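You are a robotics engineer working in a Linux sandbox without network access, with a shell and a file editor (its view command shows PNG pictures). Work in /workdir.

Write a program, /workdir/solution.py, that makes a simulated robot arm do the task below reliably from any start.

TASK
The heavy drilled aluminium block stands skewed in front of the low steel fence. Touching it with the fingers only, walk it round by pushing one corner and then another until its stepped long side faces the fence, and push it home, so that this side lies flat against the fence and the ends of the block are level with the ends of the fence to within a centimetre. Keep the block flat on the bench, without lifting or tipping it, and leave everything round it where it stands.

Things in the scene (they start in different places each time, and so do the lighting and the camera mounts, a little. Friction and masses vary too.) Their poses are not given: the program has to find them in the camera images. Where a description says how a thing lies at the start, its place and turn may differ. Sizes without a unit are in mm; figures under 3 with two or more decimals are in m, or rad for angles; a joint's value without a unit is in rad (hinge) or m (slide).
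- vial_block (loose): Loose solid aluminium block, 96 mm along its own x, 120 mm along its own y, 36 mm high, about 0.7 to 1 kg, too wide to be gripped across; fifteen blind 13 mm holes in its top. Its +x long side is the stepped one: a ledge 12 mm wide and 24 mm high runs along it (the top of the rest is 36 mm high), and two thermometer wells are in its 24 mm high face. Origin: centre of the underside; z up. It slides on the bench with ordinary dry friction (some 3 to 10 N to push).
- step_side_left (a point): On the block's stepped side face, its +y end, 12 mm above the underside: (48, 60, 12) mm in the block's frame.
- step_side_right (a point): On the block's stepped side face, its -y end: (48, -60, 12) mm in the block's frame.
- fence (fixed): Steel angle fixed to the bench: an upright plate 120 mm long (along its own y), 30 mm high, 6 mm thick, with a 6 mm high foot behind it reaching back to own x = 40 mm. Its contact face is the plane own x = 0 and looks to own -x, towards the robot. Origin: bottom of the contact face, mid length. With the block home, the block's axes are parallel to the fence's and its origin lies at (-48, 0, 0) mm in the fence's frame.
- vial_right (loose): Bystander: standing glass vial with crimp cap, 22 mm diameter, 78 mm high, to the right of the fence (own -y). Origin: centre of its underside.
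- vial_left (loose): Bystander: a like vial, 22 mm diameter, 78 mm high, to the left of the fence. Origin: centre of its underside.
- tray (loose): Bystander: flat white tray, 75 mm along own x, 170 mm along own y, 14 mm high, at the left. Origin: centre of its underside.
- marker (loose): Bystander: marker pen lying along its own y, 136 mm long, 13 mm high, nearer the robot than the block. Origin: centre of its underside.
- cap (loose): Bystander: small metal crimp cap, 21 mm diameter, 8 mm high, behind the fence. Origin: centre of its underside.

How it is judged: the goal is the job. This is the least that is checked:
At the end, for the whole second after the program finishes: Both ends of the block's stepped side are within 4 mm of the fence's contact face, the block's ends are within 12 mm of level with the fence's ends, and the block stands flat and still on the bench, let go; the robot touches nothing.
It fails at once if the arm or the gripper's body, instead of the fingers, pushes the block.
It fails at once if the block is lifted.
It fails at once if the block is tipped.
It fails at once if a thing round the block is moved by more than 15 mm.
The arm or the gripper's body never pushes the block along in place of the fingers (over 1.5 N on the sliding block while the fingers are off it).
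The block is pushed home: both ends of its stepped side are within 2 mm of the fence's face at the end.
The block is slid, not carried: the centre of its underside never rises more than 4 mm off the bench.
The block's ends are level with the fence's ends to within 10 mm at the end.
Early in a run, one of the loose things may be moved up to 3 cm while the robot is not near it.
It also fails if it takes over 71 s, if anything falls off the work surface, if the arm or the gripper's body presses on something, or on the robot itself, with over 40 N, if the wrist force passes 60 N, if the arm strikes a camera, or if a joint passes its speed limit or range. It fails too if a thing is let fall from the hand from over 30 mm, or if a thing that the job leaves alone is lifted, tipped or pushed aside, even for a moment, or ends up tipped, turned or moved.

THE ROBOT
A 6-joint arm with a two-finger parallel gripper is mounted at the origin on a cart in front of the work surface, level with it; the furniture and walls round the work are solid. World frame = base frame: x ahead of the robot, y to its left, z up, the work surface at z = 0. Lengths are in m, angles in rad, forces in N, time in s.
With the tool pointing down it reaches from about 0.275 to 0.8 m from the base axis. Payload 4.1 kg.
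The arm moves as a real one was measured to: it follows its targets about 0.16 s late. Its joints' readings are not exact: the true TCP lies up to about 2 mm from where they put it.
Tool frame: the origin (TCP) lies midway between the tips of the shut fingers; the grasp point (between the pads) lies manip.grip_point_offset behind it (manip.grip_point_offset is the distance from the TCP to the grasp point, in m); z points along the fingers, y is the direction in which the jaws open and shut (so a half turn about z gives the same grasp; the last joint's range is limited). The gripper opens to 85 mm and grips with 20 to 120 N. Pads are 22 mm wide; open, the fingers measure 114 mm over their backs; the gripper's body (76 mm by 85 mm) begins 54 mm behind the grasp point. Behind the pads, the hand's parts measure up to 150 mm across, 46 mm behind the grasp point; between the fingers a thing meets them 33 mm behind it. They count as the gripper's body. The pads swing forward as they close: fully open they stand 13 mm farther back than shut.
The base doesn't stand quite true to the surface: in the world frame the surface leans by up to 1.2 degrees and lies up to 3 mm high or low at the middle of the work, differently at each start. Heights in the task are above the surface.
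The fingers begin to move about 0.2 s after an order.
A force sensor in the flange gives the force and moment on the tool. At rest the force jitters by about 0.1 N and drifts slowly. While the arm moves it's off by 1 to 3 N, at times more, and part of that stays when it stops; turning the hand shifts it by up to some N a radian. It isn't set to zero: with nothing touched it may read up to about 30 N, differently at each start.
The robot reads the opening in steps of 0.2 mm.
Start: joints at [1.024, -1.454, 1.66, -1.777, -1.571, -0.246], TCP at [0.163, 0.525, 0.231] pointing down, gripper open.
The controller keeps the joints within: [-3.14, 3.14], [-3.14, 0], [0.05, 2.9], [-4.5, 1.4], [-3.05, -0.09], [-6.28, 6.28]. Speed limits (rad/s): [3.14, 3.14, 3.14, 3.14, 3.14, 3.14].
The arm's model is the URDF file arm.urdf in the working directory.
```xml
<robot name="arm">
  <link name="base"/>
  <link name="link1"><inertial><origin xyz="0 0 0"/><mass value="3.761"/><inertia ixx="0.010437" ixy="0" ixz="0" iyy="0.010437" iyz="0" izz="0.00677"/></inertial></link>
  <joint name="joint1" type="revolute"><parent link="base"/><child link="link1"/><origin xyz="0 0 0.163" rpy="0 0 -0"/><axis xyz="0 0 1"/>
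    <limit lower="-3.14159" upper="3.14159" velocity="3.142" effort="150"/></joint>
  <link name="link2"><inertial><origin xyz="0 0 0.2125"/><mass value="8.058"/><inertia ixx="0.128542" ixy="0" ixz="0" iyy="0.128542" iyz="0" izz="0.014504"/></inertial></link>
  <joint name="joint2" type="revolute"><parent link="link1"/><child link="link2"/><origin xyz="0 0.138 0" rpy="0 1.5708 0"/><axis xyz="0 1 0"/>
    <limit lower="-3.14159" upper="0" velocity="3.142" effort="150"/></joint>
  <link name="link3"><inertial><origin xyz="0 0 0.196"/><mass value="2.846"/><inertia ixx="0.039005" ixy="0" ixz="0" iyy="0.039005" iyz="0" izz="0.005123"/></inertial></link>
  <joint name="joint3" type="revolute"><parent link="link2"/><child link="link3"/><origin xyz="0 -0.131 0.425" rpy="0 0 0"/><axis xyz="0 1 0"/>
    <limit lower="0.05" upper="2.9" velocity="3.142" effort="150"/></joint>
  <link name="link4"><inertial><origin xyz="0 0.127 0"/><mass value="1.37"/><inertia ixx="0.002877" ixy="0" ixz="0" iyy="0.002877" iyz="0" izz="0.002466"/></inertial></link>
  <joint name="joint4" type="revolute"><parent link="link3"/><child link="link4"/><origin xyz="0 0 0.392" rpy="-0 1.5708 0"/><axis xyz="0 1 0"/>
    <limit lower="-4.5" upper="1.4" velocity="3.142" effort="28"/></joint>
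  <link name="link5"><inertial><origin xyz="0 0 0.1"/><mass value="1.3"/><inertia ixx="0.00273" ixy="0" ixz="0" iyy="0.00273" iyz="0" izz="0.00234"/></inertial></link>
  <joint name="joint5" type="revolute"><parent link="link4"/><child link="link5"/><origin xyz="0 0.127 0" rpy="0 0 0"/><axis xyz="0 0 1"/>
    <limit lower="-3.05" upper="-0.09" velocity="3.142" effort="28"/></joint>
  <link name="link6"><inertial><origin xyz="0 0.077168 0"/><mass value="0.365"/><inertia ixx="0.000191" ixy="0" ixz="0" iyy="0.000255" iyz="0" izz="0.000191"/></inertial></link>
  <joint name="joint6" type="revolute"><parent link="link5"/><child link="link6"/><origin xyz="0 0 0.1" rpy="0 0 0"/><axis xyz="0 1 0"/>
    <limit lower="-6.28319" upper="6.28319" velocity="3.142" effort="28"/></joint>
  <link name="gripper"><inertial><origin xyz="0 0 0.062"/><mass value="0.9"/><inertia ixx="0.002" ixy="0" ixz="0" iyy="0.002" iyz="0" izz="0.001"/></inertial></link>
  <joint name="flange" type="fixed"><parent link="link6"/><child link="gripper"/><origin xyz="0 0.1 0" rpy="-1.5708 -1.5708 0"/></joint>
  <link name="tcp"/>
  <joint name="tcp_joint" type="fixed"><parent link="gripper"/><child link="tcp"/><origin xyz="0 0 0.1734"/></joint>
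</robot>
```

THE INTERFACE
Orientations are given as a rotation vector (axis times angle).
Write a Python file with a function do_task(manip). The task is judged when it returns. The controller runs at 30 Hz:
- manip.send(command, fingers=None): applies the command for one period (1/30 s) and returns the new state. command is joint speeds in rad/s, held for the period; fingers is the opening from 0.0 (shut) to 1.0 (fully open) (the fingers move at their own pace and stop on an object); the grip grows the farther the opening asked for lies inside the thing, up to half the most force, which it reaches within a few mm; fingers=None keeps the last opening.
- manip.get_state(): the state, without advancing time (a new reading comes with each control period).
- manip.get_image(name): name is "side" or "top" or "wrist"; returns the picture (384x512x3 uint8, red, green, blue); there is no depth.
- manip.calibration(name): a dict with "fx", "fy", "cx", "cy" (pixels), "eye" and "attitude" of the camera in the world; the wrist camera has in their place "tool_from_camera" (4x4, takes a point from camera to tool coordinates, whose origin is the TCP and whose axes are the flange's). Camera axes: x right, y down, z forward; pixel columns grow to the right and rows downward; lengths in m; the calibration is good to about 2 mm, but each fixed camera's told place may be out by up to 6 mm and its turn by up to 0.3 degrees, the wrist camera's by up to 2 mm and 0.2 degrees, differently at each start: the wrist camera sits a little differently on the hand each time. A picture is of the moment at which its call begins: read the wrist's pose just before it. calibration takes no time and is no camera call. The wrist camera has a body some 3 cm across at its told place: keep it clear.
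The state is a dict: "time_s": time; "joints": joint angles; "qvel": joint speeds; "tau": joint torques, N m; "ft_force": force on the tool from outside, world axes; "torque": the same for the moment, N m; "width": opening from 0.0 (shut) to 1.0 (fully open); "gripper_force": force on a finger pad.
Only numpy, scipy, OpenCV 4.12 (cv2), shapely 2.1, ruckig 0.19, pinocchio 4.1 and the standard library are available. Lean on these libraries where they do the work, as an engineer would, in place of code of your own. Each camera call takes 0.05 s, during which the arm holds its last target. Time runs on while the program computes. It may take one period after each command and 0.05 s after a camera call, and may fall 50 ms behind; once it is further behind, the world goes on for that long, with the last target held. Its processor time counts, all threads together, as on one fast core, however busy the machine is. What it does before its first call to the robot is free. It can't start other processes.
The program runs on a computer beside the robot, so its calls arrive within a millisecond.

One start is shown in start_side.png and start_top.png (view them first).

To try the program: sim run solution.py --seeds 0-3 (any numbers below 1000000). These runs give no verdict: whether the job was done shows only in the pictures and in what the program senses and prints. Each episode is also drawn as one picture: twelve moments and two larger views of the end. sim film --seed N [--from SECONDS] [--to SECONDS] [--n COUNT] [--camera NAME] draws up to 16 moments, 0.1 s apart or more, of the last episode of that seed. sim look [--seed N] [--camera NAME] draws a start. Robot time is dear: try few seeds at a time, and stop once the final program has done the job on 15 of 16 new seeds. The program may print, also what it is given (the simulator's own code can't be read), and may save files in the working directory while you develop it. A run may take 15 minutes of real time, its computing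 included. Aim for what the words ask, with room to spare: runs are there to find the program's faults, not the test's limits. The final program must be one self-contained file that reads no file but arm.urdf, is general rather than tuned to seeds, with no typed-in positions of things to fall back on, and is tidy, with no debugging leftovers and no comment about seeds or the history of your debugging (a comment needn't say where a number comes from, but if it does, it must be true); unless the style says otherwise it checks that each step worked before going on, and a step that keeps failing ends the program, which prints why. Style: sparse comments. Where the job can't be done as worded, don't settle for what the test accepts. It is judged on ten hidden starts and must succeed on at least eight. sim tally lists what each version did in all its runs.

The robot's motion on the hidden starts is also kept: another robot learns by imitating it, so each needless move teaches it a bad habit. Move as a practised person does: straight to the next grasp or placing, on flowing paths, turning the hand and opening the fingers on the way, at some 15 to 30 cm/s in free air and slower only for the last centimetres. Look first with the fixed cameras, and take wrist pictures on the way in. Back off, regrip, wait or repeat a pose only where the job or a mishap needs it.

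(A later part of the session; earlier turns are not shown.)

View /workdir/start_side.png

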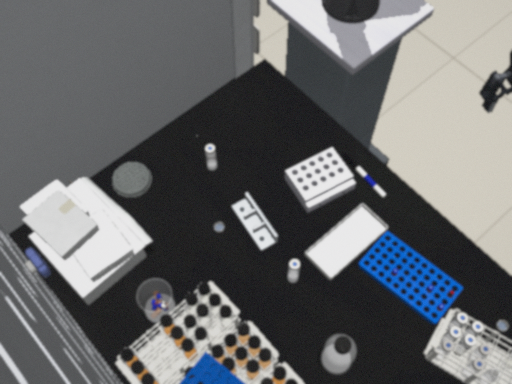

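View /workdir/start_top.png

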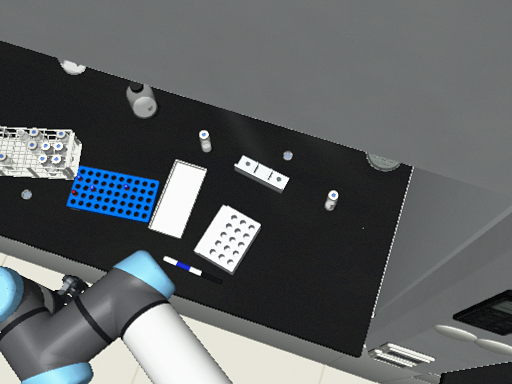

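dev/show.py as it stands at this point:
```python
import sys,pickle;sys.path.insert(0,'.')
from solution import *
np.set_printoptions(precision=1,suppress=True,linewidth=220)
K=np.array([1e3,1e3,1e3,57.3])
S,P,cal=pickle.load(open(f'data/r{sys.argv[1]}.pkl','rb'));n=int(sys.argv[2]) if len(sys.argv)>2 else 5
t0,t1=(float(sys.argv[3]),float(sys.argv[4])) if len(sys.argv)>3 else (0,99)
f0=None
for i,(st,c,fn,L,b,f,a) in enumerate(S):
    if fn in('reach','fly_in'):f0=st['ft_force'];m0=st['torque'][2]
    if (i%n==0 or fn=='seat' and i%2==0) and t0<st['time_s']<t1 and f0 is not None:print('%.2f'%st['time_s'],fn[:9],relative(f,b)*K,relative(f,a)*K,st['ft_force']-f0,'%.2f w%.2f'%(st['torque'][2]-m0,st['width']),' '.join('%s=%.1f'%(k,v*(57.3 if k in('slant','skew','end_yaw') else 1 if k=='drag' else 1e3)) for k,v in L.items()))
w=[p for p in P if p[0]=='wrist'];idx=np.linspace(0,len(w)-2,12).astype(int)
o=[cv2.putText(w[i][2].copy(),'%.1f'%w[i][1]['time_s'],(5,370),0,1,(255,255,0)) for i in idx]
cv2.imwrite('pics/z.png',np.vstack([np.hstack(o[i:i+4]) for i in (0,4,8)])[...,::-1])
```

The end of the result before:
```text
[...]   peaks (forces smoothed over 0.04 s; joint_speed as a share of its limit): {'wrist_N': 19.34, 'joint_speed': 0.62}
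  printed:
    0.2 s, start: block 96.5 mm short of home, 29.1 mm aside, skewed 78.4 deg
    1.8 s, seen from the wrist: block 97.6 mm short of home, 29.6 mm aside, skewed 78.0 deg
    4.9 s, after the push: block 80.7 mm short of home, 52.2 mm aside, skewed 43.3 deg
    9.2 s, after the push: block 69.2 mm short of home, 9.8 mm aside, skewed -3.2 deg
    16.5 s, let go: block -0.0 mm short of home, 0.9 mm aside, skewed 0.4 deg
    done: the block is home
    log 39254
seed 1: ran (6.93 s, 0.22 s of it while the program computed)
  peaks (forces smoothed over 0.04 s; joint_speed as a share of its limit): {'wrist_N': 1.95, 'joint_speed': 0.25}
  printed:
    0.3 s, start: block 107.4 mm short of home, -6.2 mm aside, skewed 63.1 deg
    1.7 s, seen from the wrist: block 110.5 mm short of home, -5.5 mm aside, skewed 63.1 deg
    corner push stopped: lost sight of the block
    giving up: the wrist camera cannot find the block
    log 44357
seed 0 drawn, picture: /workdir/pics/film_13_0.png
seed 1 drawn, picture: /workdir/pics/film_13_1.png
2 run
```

```bash
cd /workdir; python3 dev/show.py 39254 5; cp pics/z.png pics/z0.png; python3 dev/show.py 44357 5
```

View /workdir/pics/z0.png

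View /workdir/pics/z.png

```text
0.27 fly_in [-144.5   29.1    0.    78.4] [-539.   195.2  231.3   86.9] [0. 0. 0.] 0.00 w1.00 
0.43 fly_in [-144.5   29.1    0.    78.4] [-528.6  189.   224.3   85.5] [0. 0. 0.] 0.00 w1.00 
0.60 fly_in [-144.5   29.1    0.    78.4] [-494.7  167.5  213.7   83.6] [0. 0. 0.] 0.00 w0.75 
0.77 fly_in [-144.5   29.1    0.    78.4] [-455.3  140.4  203.2   81.7] [0. 0. 0.] 0.00 w0.45 
0.93 fly_in [-144.5   29.1    0.    78.4] [-416.   113.3  192.6   79.8] [0. 0. 0.] 0.00 w0.14 
1.10 fly_in [-144.5   29.1    0.    78.4] [-376.7   86.3  182.1   77.9] [0. 0. 0.] 0.00 w0.00 
1.27 fly_in [-144.5   29.1    0.    78.4] [-337.6   59.3  171.6   76.1] [0. 0. 0.] 0.00 w0.00 
1.43 fly_in [-144.5   29.1    0.    78.4] [-298.6   32.5  161.2   74.2] [0. 0. 0.] 0.00 w0.00 
1.60 fly_in [-144.5   29.1    0.    78.4] [-259.9    6.   150.8   72.3] [0. 0. 0.] 0.00 w0.00 
1.77 fly_in [-144.5   29.1    0.    78.4] [-223.   -18.5  140.4   70.4] [0. 0. 0.] 0.00 w0.00 
2.09 reach [-145.6   29.6    0.    78. ] [-200.9  -25.3  124.4   67.9] [0. 0. 0.] 0.00 w0.00 
2.26 reach [-145.6   29.6    0.    78. ] [-201.3  -26.7   94.2   67.9] [0. 0. 0.] 0.00 w0.00 
2.42 reach [-145.6   29.6    0.    78. ] [-202.5  -27.6   60.8   67.9] [0. 0. 0.] 0.00 w0.00 
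2.59 reach [-145.6   29.6    0.    78. ] [-203.8  -28.4   30.8   68. ] [0. 0. 0.] 0.00 w0.00 
2.76 push_corn [-145.6   29.6    0.    78. ] [-204.8  -28.9   21.1   68. ] [ 1.3  1.  -0.7] -0.01 w0.00 slip=-0.4 depth=-10.6 slant=2.9 skew=78.0 end_yaw=46.5 entered=-10.8
2.98 push_corn [-145.6   29.2   -0.    78.2] [-203.3  -22.5   21.1   68. ] [ 0.5 -0.2  0.9] -0.01 w0.00 slip=-0.1 depth=-9.8 slant=3.8 skew=78.2 end_yaw=47.2 entered=-5.0
3.19 push_corn [-145.5   29.2   -0.    78.2] [-202.1  -15.    21.    67.9] [ 0.4 -1.   0.8] -0.00 w0.00 slip=0.2 depth=-6.4 slant=3.8 skew=77.1 end_yaw=47.2 entered=2.5
3.41 push_corn [-145.3   29.4    0.3   78.1] [-204.6   -3.4   21.1   64.5] [-1.6 -2.4  1.8] 0.01 w0.00 slip=0.3 depth=0.6 slant=3.8 skew=73.0 end_yaw=47.2 entered=11.8
3.62 push_corn [-143.3   33.5    0.4   73.2] [-206.2    9.    21.3   58.6] [-0.5 -2.5  0.1] -0.00 w0.00 slip=-0.2 depth=1.2 slant=4.0 skew=67.2 end_yaw=47.2 entered=13.8
3.84 push_corn [-141.1   38.3    0.4   66.6] [-206.6   21.5   21.4   52.7] [ 0.2 -2.2  1.3] 0.00 w0.00 slip=-0.5 depth=1.3 slant=4.2 skew=60.6 end_yaw=47.1 entered=13.8
4.06 push_corn [-138.6   42.9    0.4   59.9] [-205.6   33.9   21.4   46.5] [ 0.3 -2.4  2.5] 0.00 w0.00 slip=-0.6 depth=1.4 slant=3.9 skew=53.9 end_yaw=45.3 entered=13.7
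4.28 push_corn [-135.6   47.2    0.4   53.1] [-203.9   45.    21.4   40.7] [ 0.8 -2.9  2.9] 0.00 w-0.00 slip=-0.7 depth=1.5 slant=3.9 skew=47.3 end_yaw=45.3 entered=13.2
4.49 back_off [-130.1   53.6    0.4   44.1] [-203.7   47.8   21.4   38. ] [ 0.9 -2.5  2.6] -0.00 w-0.00 
4.66 back_off [-130.1   53.6    0.4   44.1] [-210.5   42.1   22.7   38.7] [ 2.9 -2.1  0.7] -0.01 w0.00 
4.83 back_off [-130.1   53.6    0.4   44.1] [-211.7   40.8   39.9   38.9] [ 2.4 -1.7 -0.8] -0.01 w0.00 
5.09 reach [-128.7   52.2    0.    43.3] [-207.3   42.1   56.7   38.5] [0. 0. 0.] 0.00 w0.00 
5.26 reach [-128.7   52.2    0.    43.3] [-200.7   54.8   58.    31.8] [0. 0. 0.] 0.00 w0.00 
5.42 reach [-128.7   52.2    0.    43.3] [-194.1   68.    58.    17.3] [0. 0. 0.] 0.00 w0.00 
5.59 reach [-128.7   52.2    0.    43.3] [-187.5   81.2   58.    -0.8] [0. 0. 0.] 0.00 w0.00 
5.76 reach [-128.7   52.2    0.    43.3] [-180.9   94.5   58.   -19. ] [0. 0. 0.] 0.00 w0.00 
5.92 reach [-128.7   52.2    0.    43.3] [-174.3  107.7   58.   -36.9] [0. 0. 0.] 0.00 w0.00 
6.09 reach [-128.7   52.2    0.    43.3] [-167.7  120.9   58.   -50.6] [0. 0. 0.] 0.00 w0.00 
6.26 reach [-128.7   52.2    0.    43.3] [-162.9  131.    54.9  -56.3] [0. 0. 0.] 0.00 w0.00 
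6.42 reach [-128.7   52.2    0.    43.3] [-161.8  132.7   33.3  -56. ] [0. 0. 0.] 0.00 w0.00 
6.59 reach [-128.7   52.2    0.    43.3] [-160.7  134.3   13.9  -56.3] [0. 0. 0.] 0.00 w0.00 
6.81 push_corn [-127.5   55.    -0.2   43.2] [-157.   132.3   12.   -56.7] [ 0.2 -0.2  0.2] 0.01 w0.00 slip=-4.1 depth=-9.3 slant=12.3 skew=43.2 end_yaw=0.0 entered=-7.1
7.03 push_corn [-127.5   55.    -0.3   43.2] [-150.9  127.7   11.9  -56.8] [ 0.3 -0.1  0.1] -0.00 w0.00 slip=-2.4 depth=-5.6 slant=11.2 skew=43.0 end_yaw=0.0 entered=0.4
7.24 push_corn [-127.6   54.9   -0.3   43.2] [-141.1  125.5   11.8  -59.2] [ 0.2  2.  -0.3] 0.01 w-0.00 slip=-0.8 depth=1.5 slant=11.2 skew=40.2 end_yaw=0.0 entered=6.5
7.46 push_corn [-124.3   51.1   -0.4   38.1] [-128.9  122.    11.7  -64.5] [-0.7  2.   0.7] 0.01 w-0.00 slip=-1.3 depth=1.6 slant=11.2 skew=34.2 end_yaw=0.0 entered=8.5
7.67 push_corn [-120.7   46.5   -0.5   31.7] [-117.2  117.2   11.7  -70. ] [-1.7  1.3  0.3] 0.02 w-0.00 slip=-1.5 depth=1.8 slant=10.4 skew=27.8 end_yaw=0.0 entered=8.6
7.89 push_corn [-117.5   41.3   -0.5   25.1] [-106.2  110.9   11.6  -75.6] [-0.6  1.5  0.6] 0.01 w-0.00 slip=-1.7 depth=1.8 slant=8.6 skew=21.4 end_yaw=0.0 entered=8.7
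8.11 push_corn [-115.    35.6   -0.6   18.7] [-96.3 103.1  11.5 -81.4] [-1.4  0.8  0.3] 0.02 w0.00 slip=-1.9 depth=1.9 slant=5.9 skew=15.0 end_yaw=0.0 entered=8.9
8.32 push_corn [-113.3   29.2   -0.6   12.3] [-88.   93.7  11.5 -87.1] [-1.8 -0.9  0.5] 0.01 w0.00 slip=-2.0 depth=1.9 slant=2.2 skew=8.8 end_yaw=0.0 entered=9.1
8.54 push_corn [-112.6   22.1   -0.6    6.2] [-81.5  83.2  11.4 -92.6] [-2.1  1.1 -0.9] 0.03 w0.00 slip=-2.1 depth=1.9 slant=-2.2 skew=2.9 end_yaw=0.0 entered=9.4
8.76 back_off [-113.4    9.9   -0.7   -1.6] [-78.7  77.3  11.4 -96.3] [-1.3  1.4 -1. ] 0.02 w0.00 
8.93 back_off [-113.4    9.9   -0.7   -1.6] [-78.7  82.7  11.4 -96.5] [-3.9 -0.3  0.9] 0.02 w-0.00 
9.09 back_off [-113.4    9.9   -0.7   -1.6] [-79.6  88.7  21.2 -96.2] [-4.1 -0.7  0.3] 0.01 w0.27 
9.36 reach [-117.2    9.8    0.    -3.2] [-81.8  87.5  46.7 -96.6] [0. 0. 0.] 0.00 w0.65 
9.53 reach [-117.2    9.8    0.    -3.2] [-88.   79.4  57.9 -93.8] [0. 0. 0.] 0.00 w0.65 
9.69 reach [-117.2    9.8    0.    -3.2] [-102.9   66.7   58.   -83.5] [0. 0. 0.] 0.00 w0.65 
9.86 reach [-117.2    9.8    0.    -3.2] [-116.7   58.4   58.   -66.5] [0. 0. 0.] 0.00 w0.65 
10.03 reach [-117.2    9.8    0.    -3.2] [-128.7   50.    58.   -48.4] [0. 0. 0.] 0.00 w0.65 
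10.19 reach [-117.2    9.8    0.    -3.2] [-146.    39.9   58.   -30.4] [0. 0. 0.] 0.00 w0.65 
10.36 reach [-117.2    9.8    0.    -3.2] [-163.7   29.4   58.   -14.1] [0. 0. 0.] 0.00 w0.65 
10.53 reach [-117.2    9.8    0.    -3.2] [-180.8   19.    58.    -5.1] [0. 0. 0.] 0.00 w0.65 
10.69 reach [-117.2    9.8    0.    -3.2] [-186.1   13.8   54.9   -3.2] [0. 0. 0.] 0.00 w0.65 
10.86 reach [-117.2    9.8    0.    -3.2] [-185.8   17.3   33.1   -3.2] [0. 0. 0.] 0.00 w0.65 
11.03 reach [-117.2    9.8    0.    -3.2] [-186.    14.8   13.1   -3.2] [0. 0. 0.] 0.00 w0.65 
11.24 push_flat [-120.3    8.8   -0.4   -3.1] [-182.2   13.8   10.9   -2. ] [-0.5  0.8 -1.3] 0.01 w0.65 left=72.3 aside=-8.8 entered=-5.5 drag=7.0
11.46 push_flat [-120.3    8.7   -0.3   -3.1] [-174.8   13.5   10.7   -0.4] [ 0.5  0.4 -1.1] 0.00 w0.65 left=70.3 aside=-8.7 entered=1.9 drag=7.0
11.68 push_flat [-117.5    9.3   -0.3   -1.9] [-163.7   10.9   10.7   -0.1] [-2.6 -0.1  1.8] -0.06 w0.65 left=60.9 aside=-7.4 entered=8.6 drag=7.0
11.89 push_flat [-107.4    8.8   -0.3   -0.1] [-150.4    8.4   10.7   -0.1] [-0.9  0.7 -0.7] 0.02 w0.65 left=48.2 aside=-6.5 entered=11.1 drag=3.6
12.11 push_flat [-94.2   6.3  -0.4  -0.1] [-137.1    5.6   10.7   -0. ] [-1.3  1.5 -0.4] 0.02 w0.65 left=34.8 aside=-3.9 entered=11.3 drag=3.4
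12.32 push_flat [-80.9   3.7  -0.4   0. ] [-124.8    3.7   10.7   -0. ] [-1.9  2.3 -0.7] 0.02 w0.65 left=22.0 aside=-1.8 entered=11.0 drag=3.4
12.54 push_flat [-68.9   1.8  -0.5  -0. ] [-117.4    2.9   10.6   -0. ] [-1.8  1.9 -0.4] 0.01 w0.65 left=13.7 aside=-0.8 entered=7.2 drag=3.4
12.76 push_flat [-61.2   0.9  -0.5  -0. ] [-113.4    2.6   10.6   -0. ] [-2.4  1.8 -0.1] 0.01 w0.65 left=9.1 aside=-0.5 entered=4.2 drag=3.3
12.97 push_flat [-57.2   0.5  -0.6   0.2] [-111.     2.5   10.6   -0. ] [-2.1  1.2 -0.3] 0.00 w0.65 left=6.7 aside=-0.4 entered=2.5 drag=3.2
13.19 push_flat [-54.7   0.4  -0.7   0.2] [-109.6    2.4   10.5   -0. ] [-2.4  1.8  0.3] -0.00 w0.65 left=5.1 aside=-0.3 entered=1.6 drag=3.1
13.41 push_flat [-53.2   0.4  -0.6   0.2] [-108.5    2.4   10.5   -0. ] [-3.3  1.3  0.6] 0.00 w0.65 left=4.0 aside=-0.3 entered=1.2 drag=3.1
13.62 push_flat [-52.1   0.3  -0.7   0.1] [-107.3    2.4   10.4   -0. ] [-10.7   3.2   5.8] -0.30 w0.65 left=2.9 aside=-0.2 entered=1.3 drag=3.1
13.72 seat [-52.1   0.3  -0.7   0.1] [-106.9    2.4   10.4   -0.1] [-15.    4.7   8.6] -0.44 w0.65 
13.79 seat [-52.1   0.3  -0.7   0.1] [-107.     2.4   10.4   -0.2] [-16.5   5.8   9.7] -0.51 w0.65 
13.86 seat [-52.1   0.3  -0.7   0.1] [-107.1    2.5   10.4   -0.4] [-16.6   5.8   9.7] -0.50 w0.65 
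13.93 seat [-52.1   0.3  -0.7   0.1] [-107.2    2.5   10.4   -0.5] [-15.3   5.6   9.5] -0.47 w0.65 
13.96 seat [-52.1   0.3  -0.7   0.1] [-107.2    2.5   10.4   -0.6] [-15.5   6.    9.1] -0.42 w0.65 
13.99 seat [-52.1   0.3  -0.7   0.1] [-107.3    2.5   10.4   -0.7] [-13.4   6.5   7.8] -0.33 w0.65 
14.06 seat [-52.1   0.3  -0.7   0.1] [-107.4    2.6   10.4   -0.8] [-10.8   7.2   5.6] -0.22 w0.65 
14.12 seat [-52.1   0.3  -0.7   0.1] [-107.4    2.7   10.4   -0.9] [-8.6  6.5  3.9] -0.13 w0.65 
14.19 seat [-52.1   0.3  -0.7   0.1] [-107.4    2.8   10.4   -0.9] [-7.1  5.5  3.2] -0.08 w0.65 
14.26 seat [-52.1   0.3  -0.7   0.1] [-107.3    2.8   10.4   -1. ] [-6.5  4.9  2.3] -0.04 w0.65 
14.29 seat [-52.1   0.3  -0.7   0.1] [-107.3    2.9   10.4   -1. ] [-6.3  5.   2. ] -0.02 w0.65 
14.32 seat [-52.1   0.3  -0.7   0.1] [-107.3    2.9   10.4   -1. ] [-6.5  4.6  2.4] 0.03 w0.65 
14.39 seat [-52.1   0.3  -0.7   0.1] [-107.2    2.9   10.4   -1. ] [-7.5  3.7  2.9] 0.13 w0.65 
14.46 seat [-52.1   0.3  -0.7   0.1] [-107.2    3.    10.4   -0.9] [-8.1  2.8  3.6] 0.16 w0.65 
14.53 seat [-52.1   0.3  -0.7   0.1] [-107.2    3.    10.4   -0.9] [-9.2  2.6  4.5] 0.15 w0.65 
14.59 seat [-52.1   0.3  -0.7   0.1] [-107.2    3.    10.4   -0.8] [-9.6  2.6  4.5] 0.07 w0.65 
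14.62 seat [-52.1   0.3  -0.7   0.1] [-107.2    3.    10.4   -0.8] [-9.9  1.9  4.6] -0.00 w0.65 
14.66 seat [-52.1   0.3  -0.7   0.1] [-107.2    3.    10.4   -0.8] [-10.4   2.1   4.9] -0.07 w0.65 
14.72 seat [-52.1   0.3  -0.7   0.1] [-107.2    3.    10.4   -0.8] [-10.2   2.3   4.8] -0.17 w0.65 
14.79 seat [-52.1   0.3  -0.7   0.1] [-107.2    3.    10.4   -0.9] [-10.2   2.3   4.8] -0.21 w0.65 
14.86 seat [-52.1   0.3  -0.7   0.1] [-107.2    3.    10.4   -0.9] [-10.3   2.3   4.9] -0.18 w0.65 
14.93 seat [-52.1   0.3  -0.7   0.1] [-107.2    3.    10.4   -1. ] [-9.8  2.2  4.6] -0.05 w0.65 
14.96 seat [-52.1   0.3  -0.7   0.1] [-107.2    3.    10.4   -1. ] [-10.    2.6   4.8] 0.03 w0.65 
14.99 seat [-52.1   0.3  -0.7   0.1] [-107.2    3.    10.4   -1. ] [-9.4  2.5  4.3] 0.11 w0.65 
15.06 seat [-52.1   0.3  -0.7   0.1] [-107.2    3.    10.4   -1. ] [-9.6  2.7  3.9] 0.22 w0.65 
15.12 seat [-52.1   0.3  -0.7   0.1] [-107.2    3.    10.4   -0.9] [-9.9  2.1  4.3] 0.24 w0.65 
15.29 back_off [-50.4   0.2  -0.7   0.1] [-109.9    3.2   10.4   -0.8] [-6.9  1.7  2.2] 0.00 w0.65 
15.46 back_off [-50.4   0.2  -0.7   0.1] [-117.6    2.1   16.4   -0.8] [ 0.2  1.4 -0.6] 0.01 w0.65 
15.62 back_off [-50.4   0.2  -0.7   0.1] [-115.2    3.1   40.5   -0.8] [ 1.   1.2 -1.8] -0.00 w0.65 
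15.79 withdraw_ [-50.4   0.2  -0.7   0.1] [-111.6    2.2   67.5   -0.8] [ 0.6  1.4 -1.7] 0.00 w0.65 
15.96 withdraw_ [-50.4   0.2  -0.7   0.1] [-102.8    1.8  100.7   -0.8] [-0.1  1.3 -1.7] 0.00 w0.65 
16.12 withdraw_ [-50.4   0.2  -0.7   0.1] [-93.8   1.2 133.2  -0.8] [ 0.2  0.8 -1.7] 0.01 w0.65 
16.29 withdraw_ [-50.4   0.2  -0.7   0.1] [-85.7   0.4 149.3  -0.9] [ 0.1 -0.2 -0.3] 0.01 w0.65 
16.46 withdraw_ [-50.4   0.2  -0.7   0.1] [-85.    0.  150.   -0.9] [ 0.   0.4 -0.2] -0.00 w0.65 
0.29 fly_in [-155.4   -6.2    0.    63.1] [-361.9  378.6  231.3   60.2] [0. 0. 0.] 0.00 w1.00 
0.46 fly_in [-155.4   -6.2    0.    63.1] [-355.5  368.4  223.9   57.6] [0. 0. 0.] 0.00 w1.00 
0.62 fly_in [-155.4   -6.2    0.    63.1] [-337.7  334.   212.3   47.7] [0. 0. 0.] 0.00 w0.75 
0.79 fly_in [-155.4   -6.2    0.    63.1] [-320.3  290.3  200.7   34.5] [0. 0. 0.] 0.00 w0.45 
0.96 fly_in [-155.4   -6.2    0.    63.1] [-303.   246.7  189.2   21.4] [0. 0. 0.] 0.00 w0.14 
1.12 fly_in [-155.4   -6.2    0.    63.1] [-285.8  203.4  177.7    8.3] [0. 0. 0.] 0.00 w0.00 
1.29 fly_in [-155.4   -6.2    0.    63.1] [-268.8  160.5  166.3   -4.6] [0. 0. 0.] 0.00 w0.00 
1.46 fly_in [-155.4   -6.2    0.    63.1] [-251.9  118.3  155.   -17.3] [0. 0. 0.] 0.00 w0.00 
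1.62 fly_in [-155.4   -6.2    0.    63.1] [-235.    78.2  143.8  -29.4] [0. 0. 0.] 0.00 w0.00 
1.95 reach [-158.5   -5.5    0.    63.1] [-226.1   60.8  129.9  -36.9] [0. 0. 0.] 0.00 w0.00 
2.12 reach [-158.5   -5.5    0.    63.1] [-223.8   56.6  102.   -37.4] [0. 0. 0.] 0.00 w0.00 
2.28 reach [-158.5   -5.5    0.    63.1] [-223.1   54.9   68.6  -37.3] [0. 0. 0.] 0.00 w0.00 
2.45 reach [-158.5   -5.5    0.    63.1] [-222.5   53.1   36.5  -37.1] [0. 0. 0.] 0.00 w0.00 
2.62 push_corn [-158.5   -5.5    0.    63.1] [-221.8   51.4   21.8  -37. ] [ 0.5 -0.7  1.2] -0.00 w0.00 slip=0.5 depth=-11.6 slant=24.0 skew=63.1 end_yaw=31.5 entered=-11.6
2.83 push_corn [-158.5   -5.5    0.    63.1] [-216.6   48.3   21.3  -36.9] [-0.5 -0.5  0.4] -0.00 w0.00 slip=0.5 depth=-11.6 slant=24.0 skew=63.1 end_yaw=31.3 entered=-6.8
3.05 push_corn [-158.5   -5.5    0.    63.1] [-209.9   45.    21.3  -36.9] [-0.5 -1.2  0.5] -0.01 w0.00 slip=0.5 depth=-11.6 slant=24.0 skew=62.7 end_yaw=31.3 entered=0.7
3.27 back_off [-153.3   -5.9    0.    59.8] [-200.3   46.9   21.3  -39.4] [-2.4 -0.5  0.3] -0.02 w-0.00 
3.43 back_off [-153.3   -5.9    0.    59.8] [-196.3   47.6   21.3  -44.6] [-1.2 -0.5 -0.3] -0.00 w-0.00 
3.60 back_off [-153.3   -5.9    0.    59.8] [-203.    48.9   21.3  -44.6] [ 0.  -0.7 -0.5] 0.00 w0.00 
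3.77 back_off [-153.3   -5.9    0.    59.8] [-209.    50.    22.7  -39.7] [-0.3  0.2 -0.5] 0.01 w0.00 
3.93 back_off [-153.3   -5.9    0.    59.8] [-211.5   50.4   39.8  -37.9] [-1.1 -0.6 -1.6] 0.01 w0.00 
4.10 fly_in [-153.3   -5.9    0.    59.8] [-212.6   51.3   62.8  -38.5] [0. 0. 0.] 0.00 w0.00 
4.27 fly_in [-153.3   -5.9    0.    59.8] [-212.8   52.3   95.2  -39.1] [0. 0. 0.] 0.00 w0.00 
4.53 fly_in [-151.8   -9.2    0.    56.1] [-212.5   53.3  123.2  -39.8] [0. 0. 0.] 0.00 w0.00 
4.90 stop [-151.9   -9.2    0.    56.2] [-209.7   54.1  130.   -42.8] [-0.4 -0.5  0. ] -0.01 w0.00 
5.07 stop [-151.9   -9.2    0.    56.2] [-209.8   54.   130.   -43.5] [-0.5 -0.7 -0.4] -0.01 w0.00 
5.23 stop [-151.9   -9.2    0.    56.2] [-210.2   53.9  129.9  -42.1] [-0.2  0.6 -0.3] -0.00 w0.00
```

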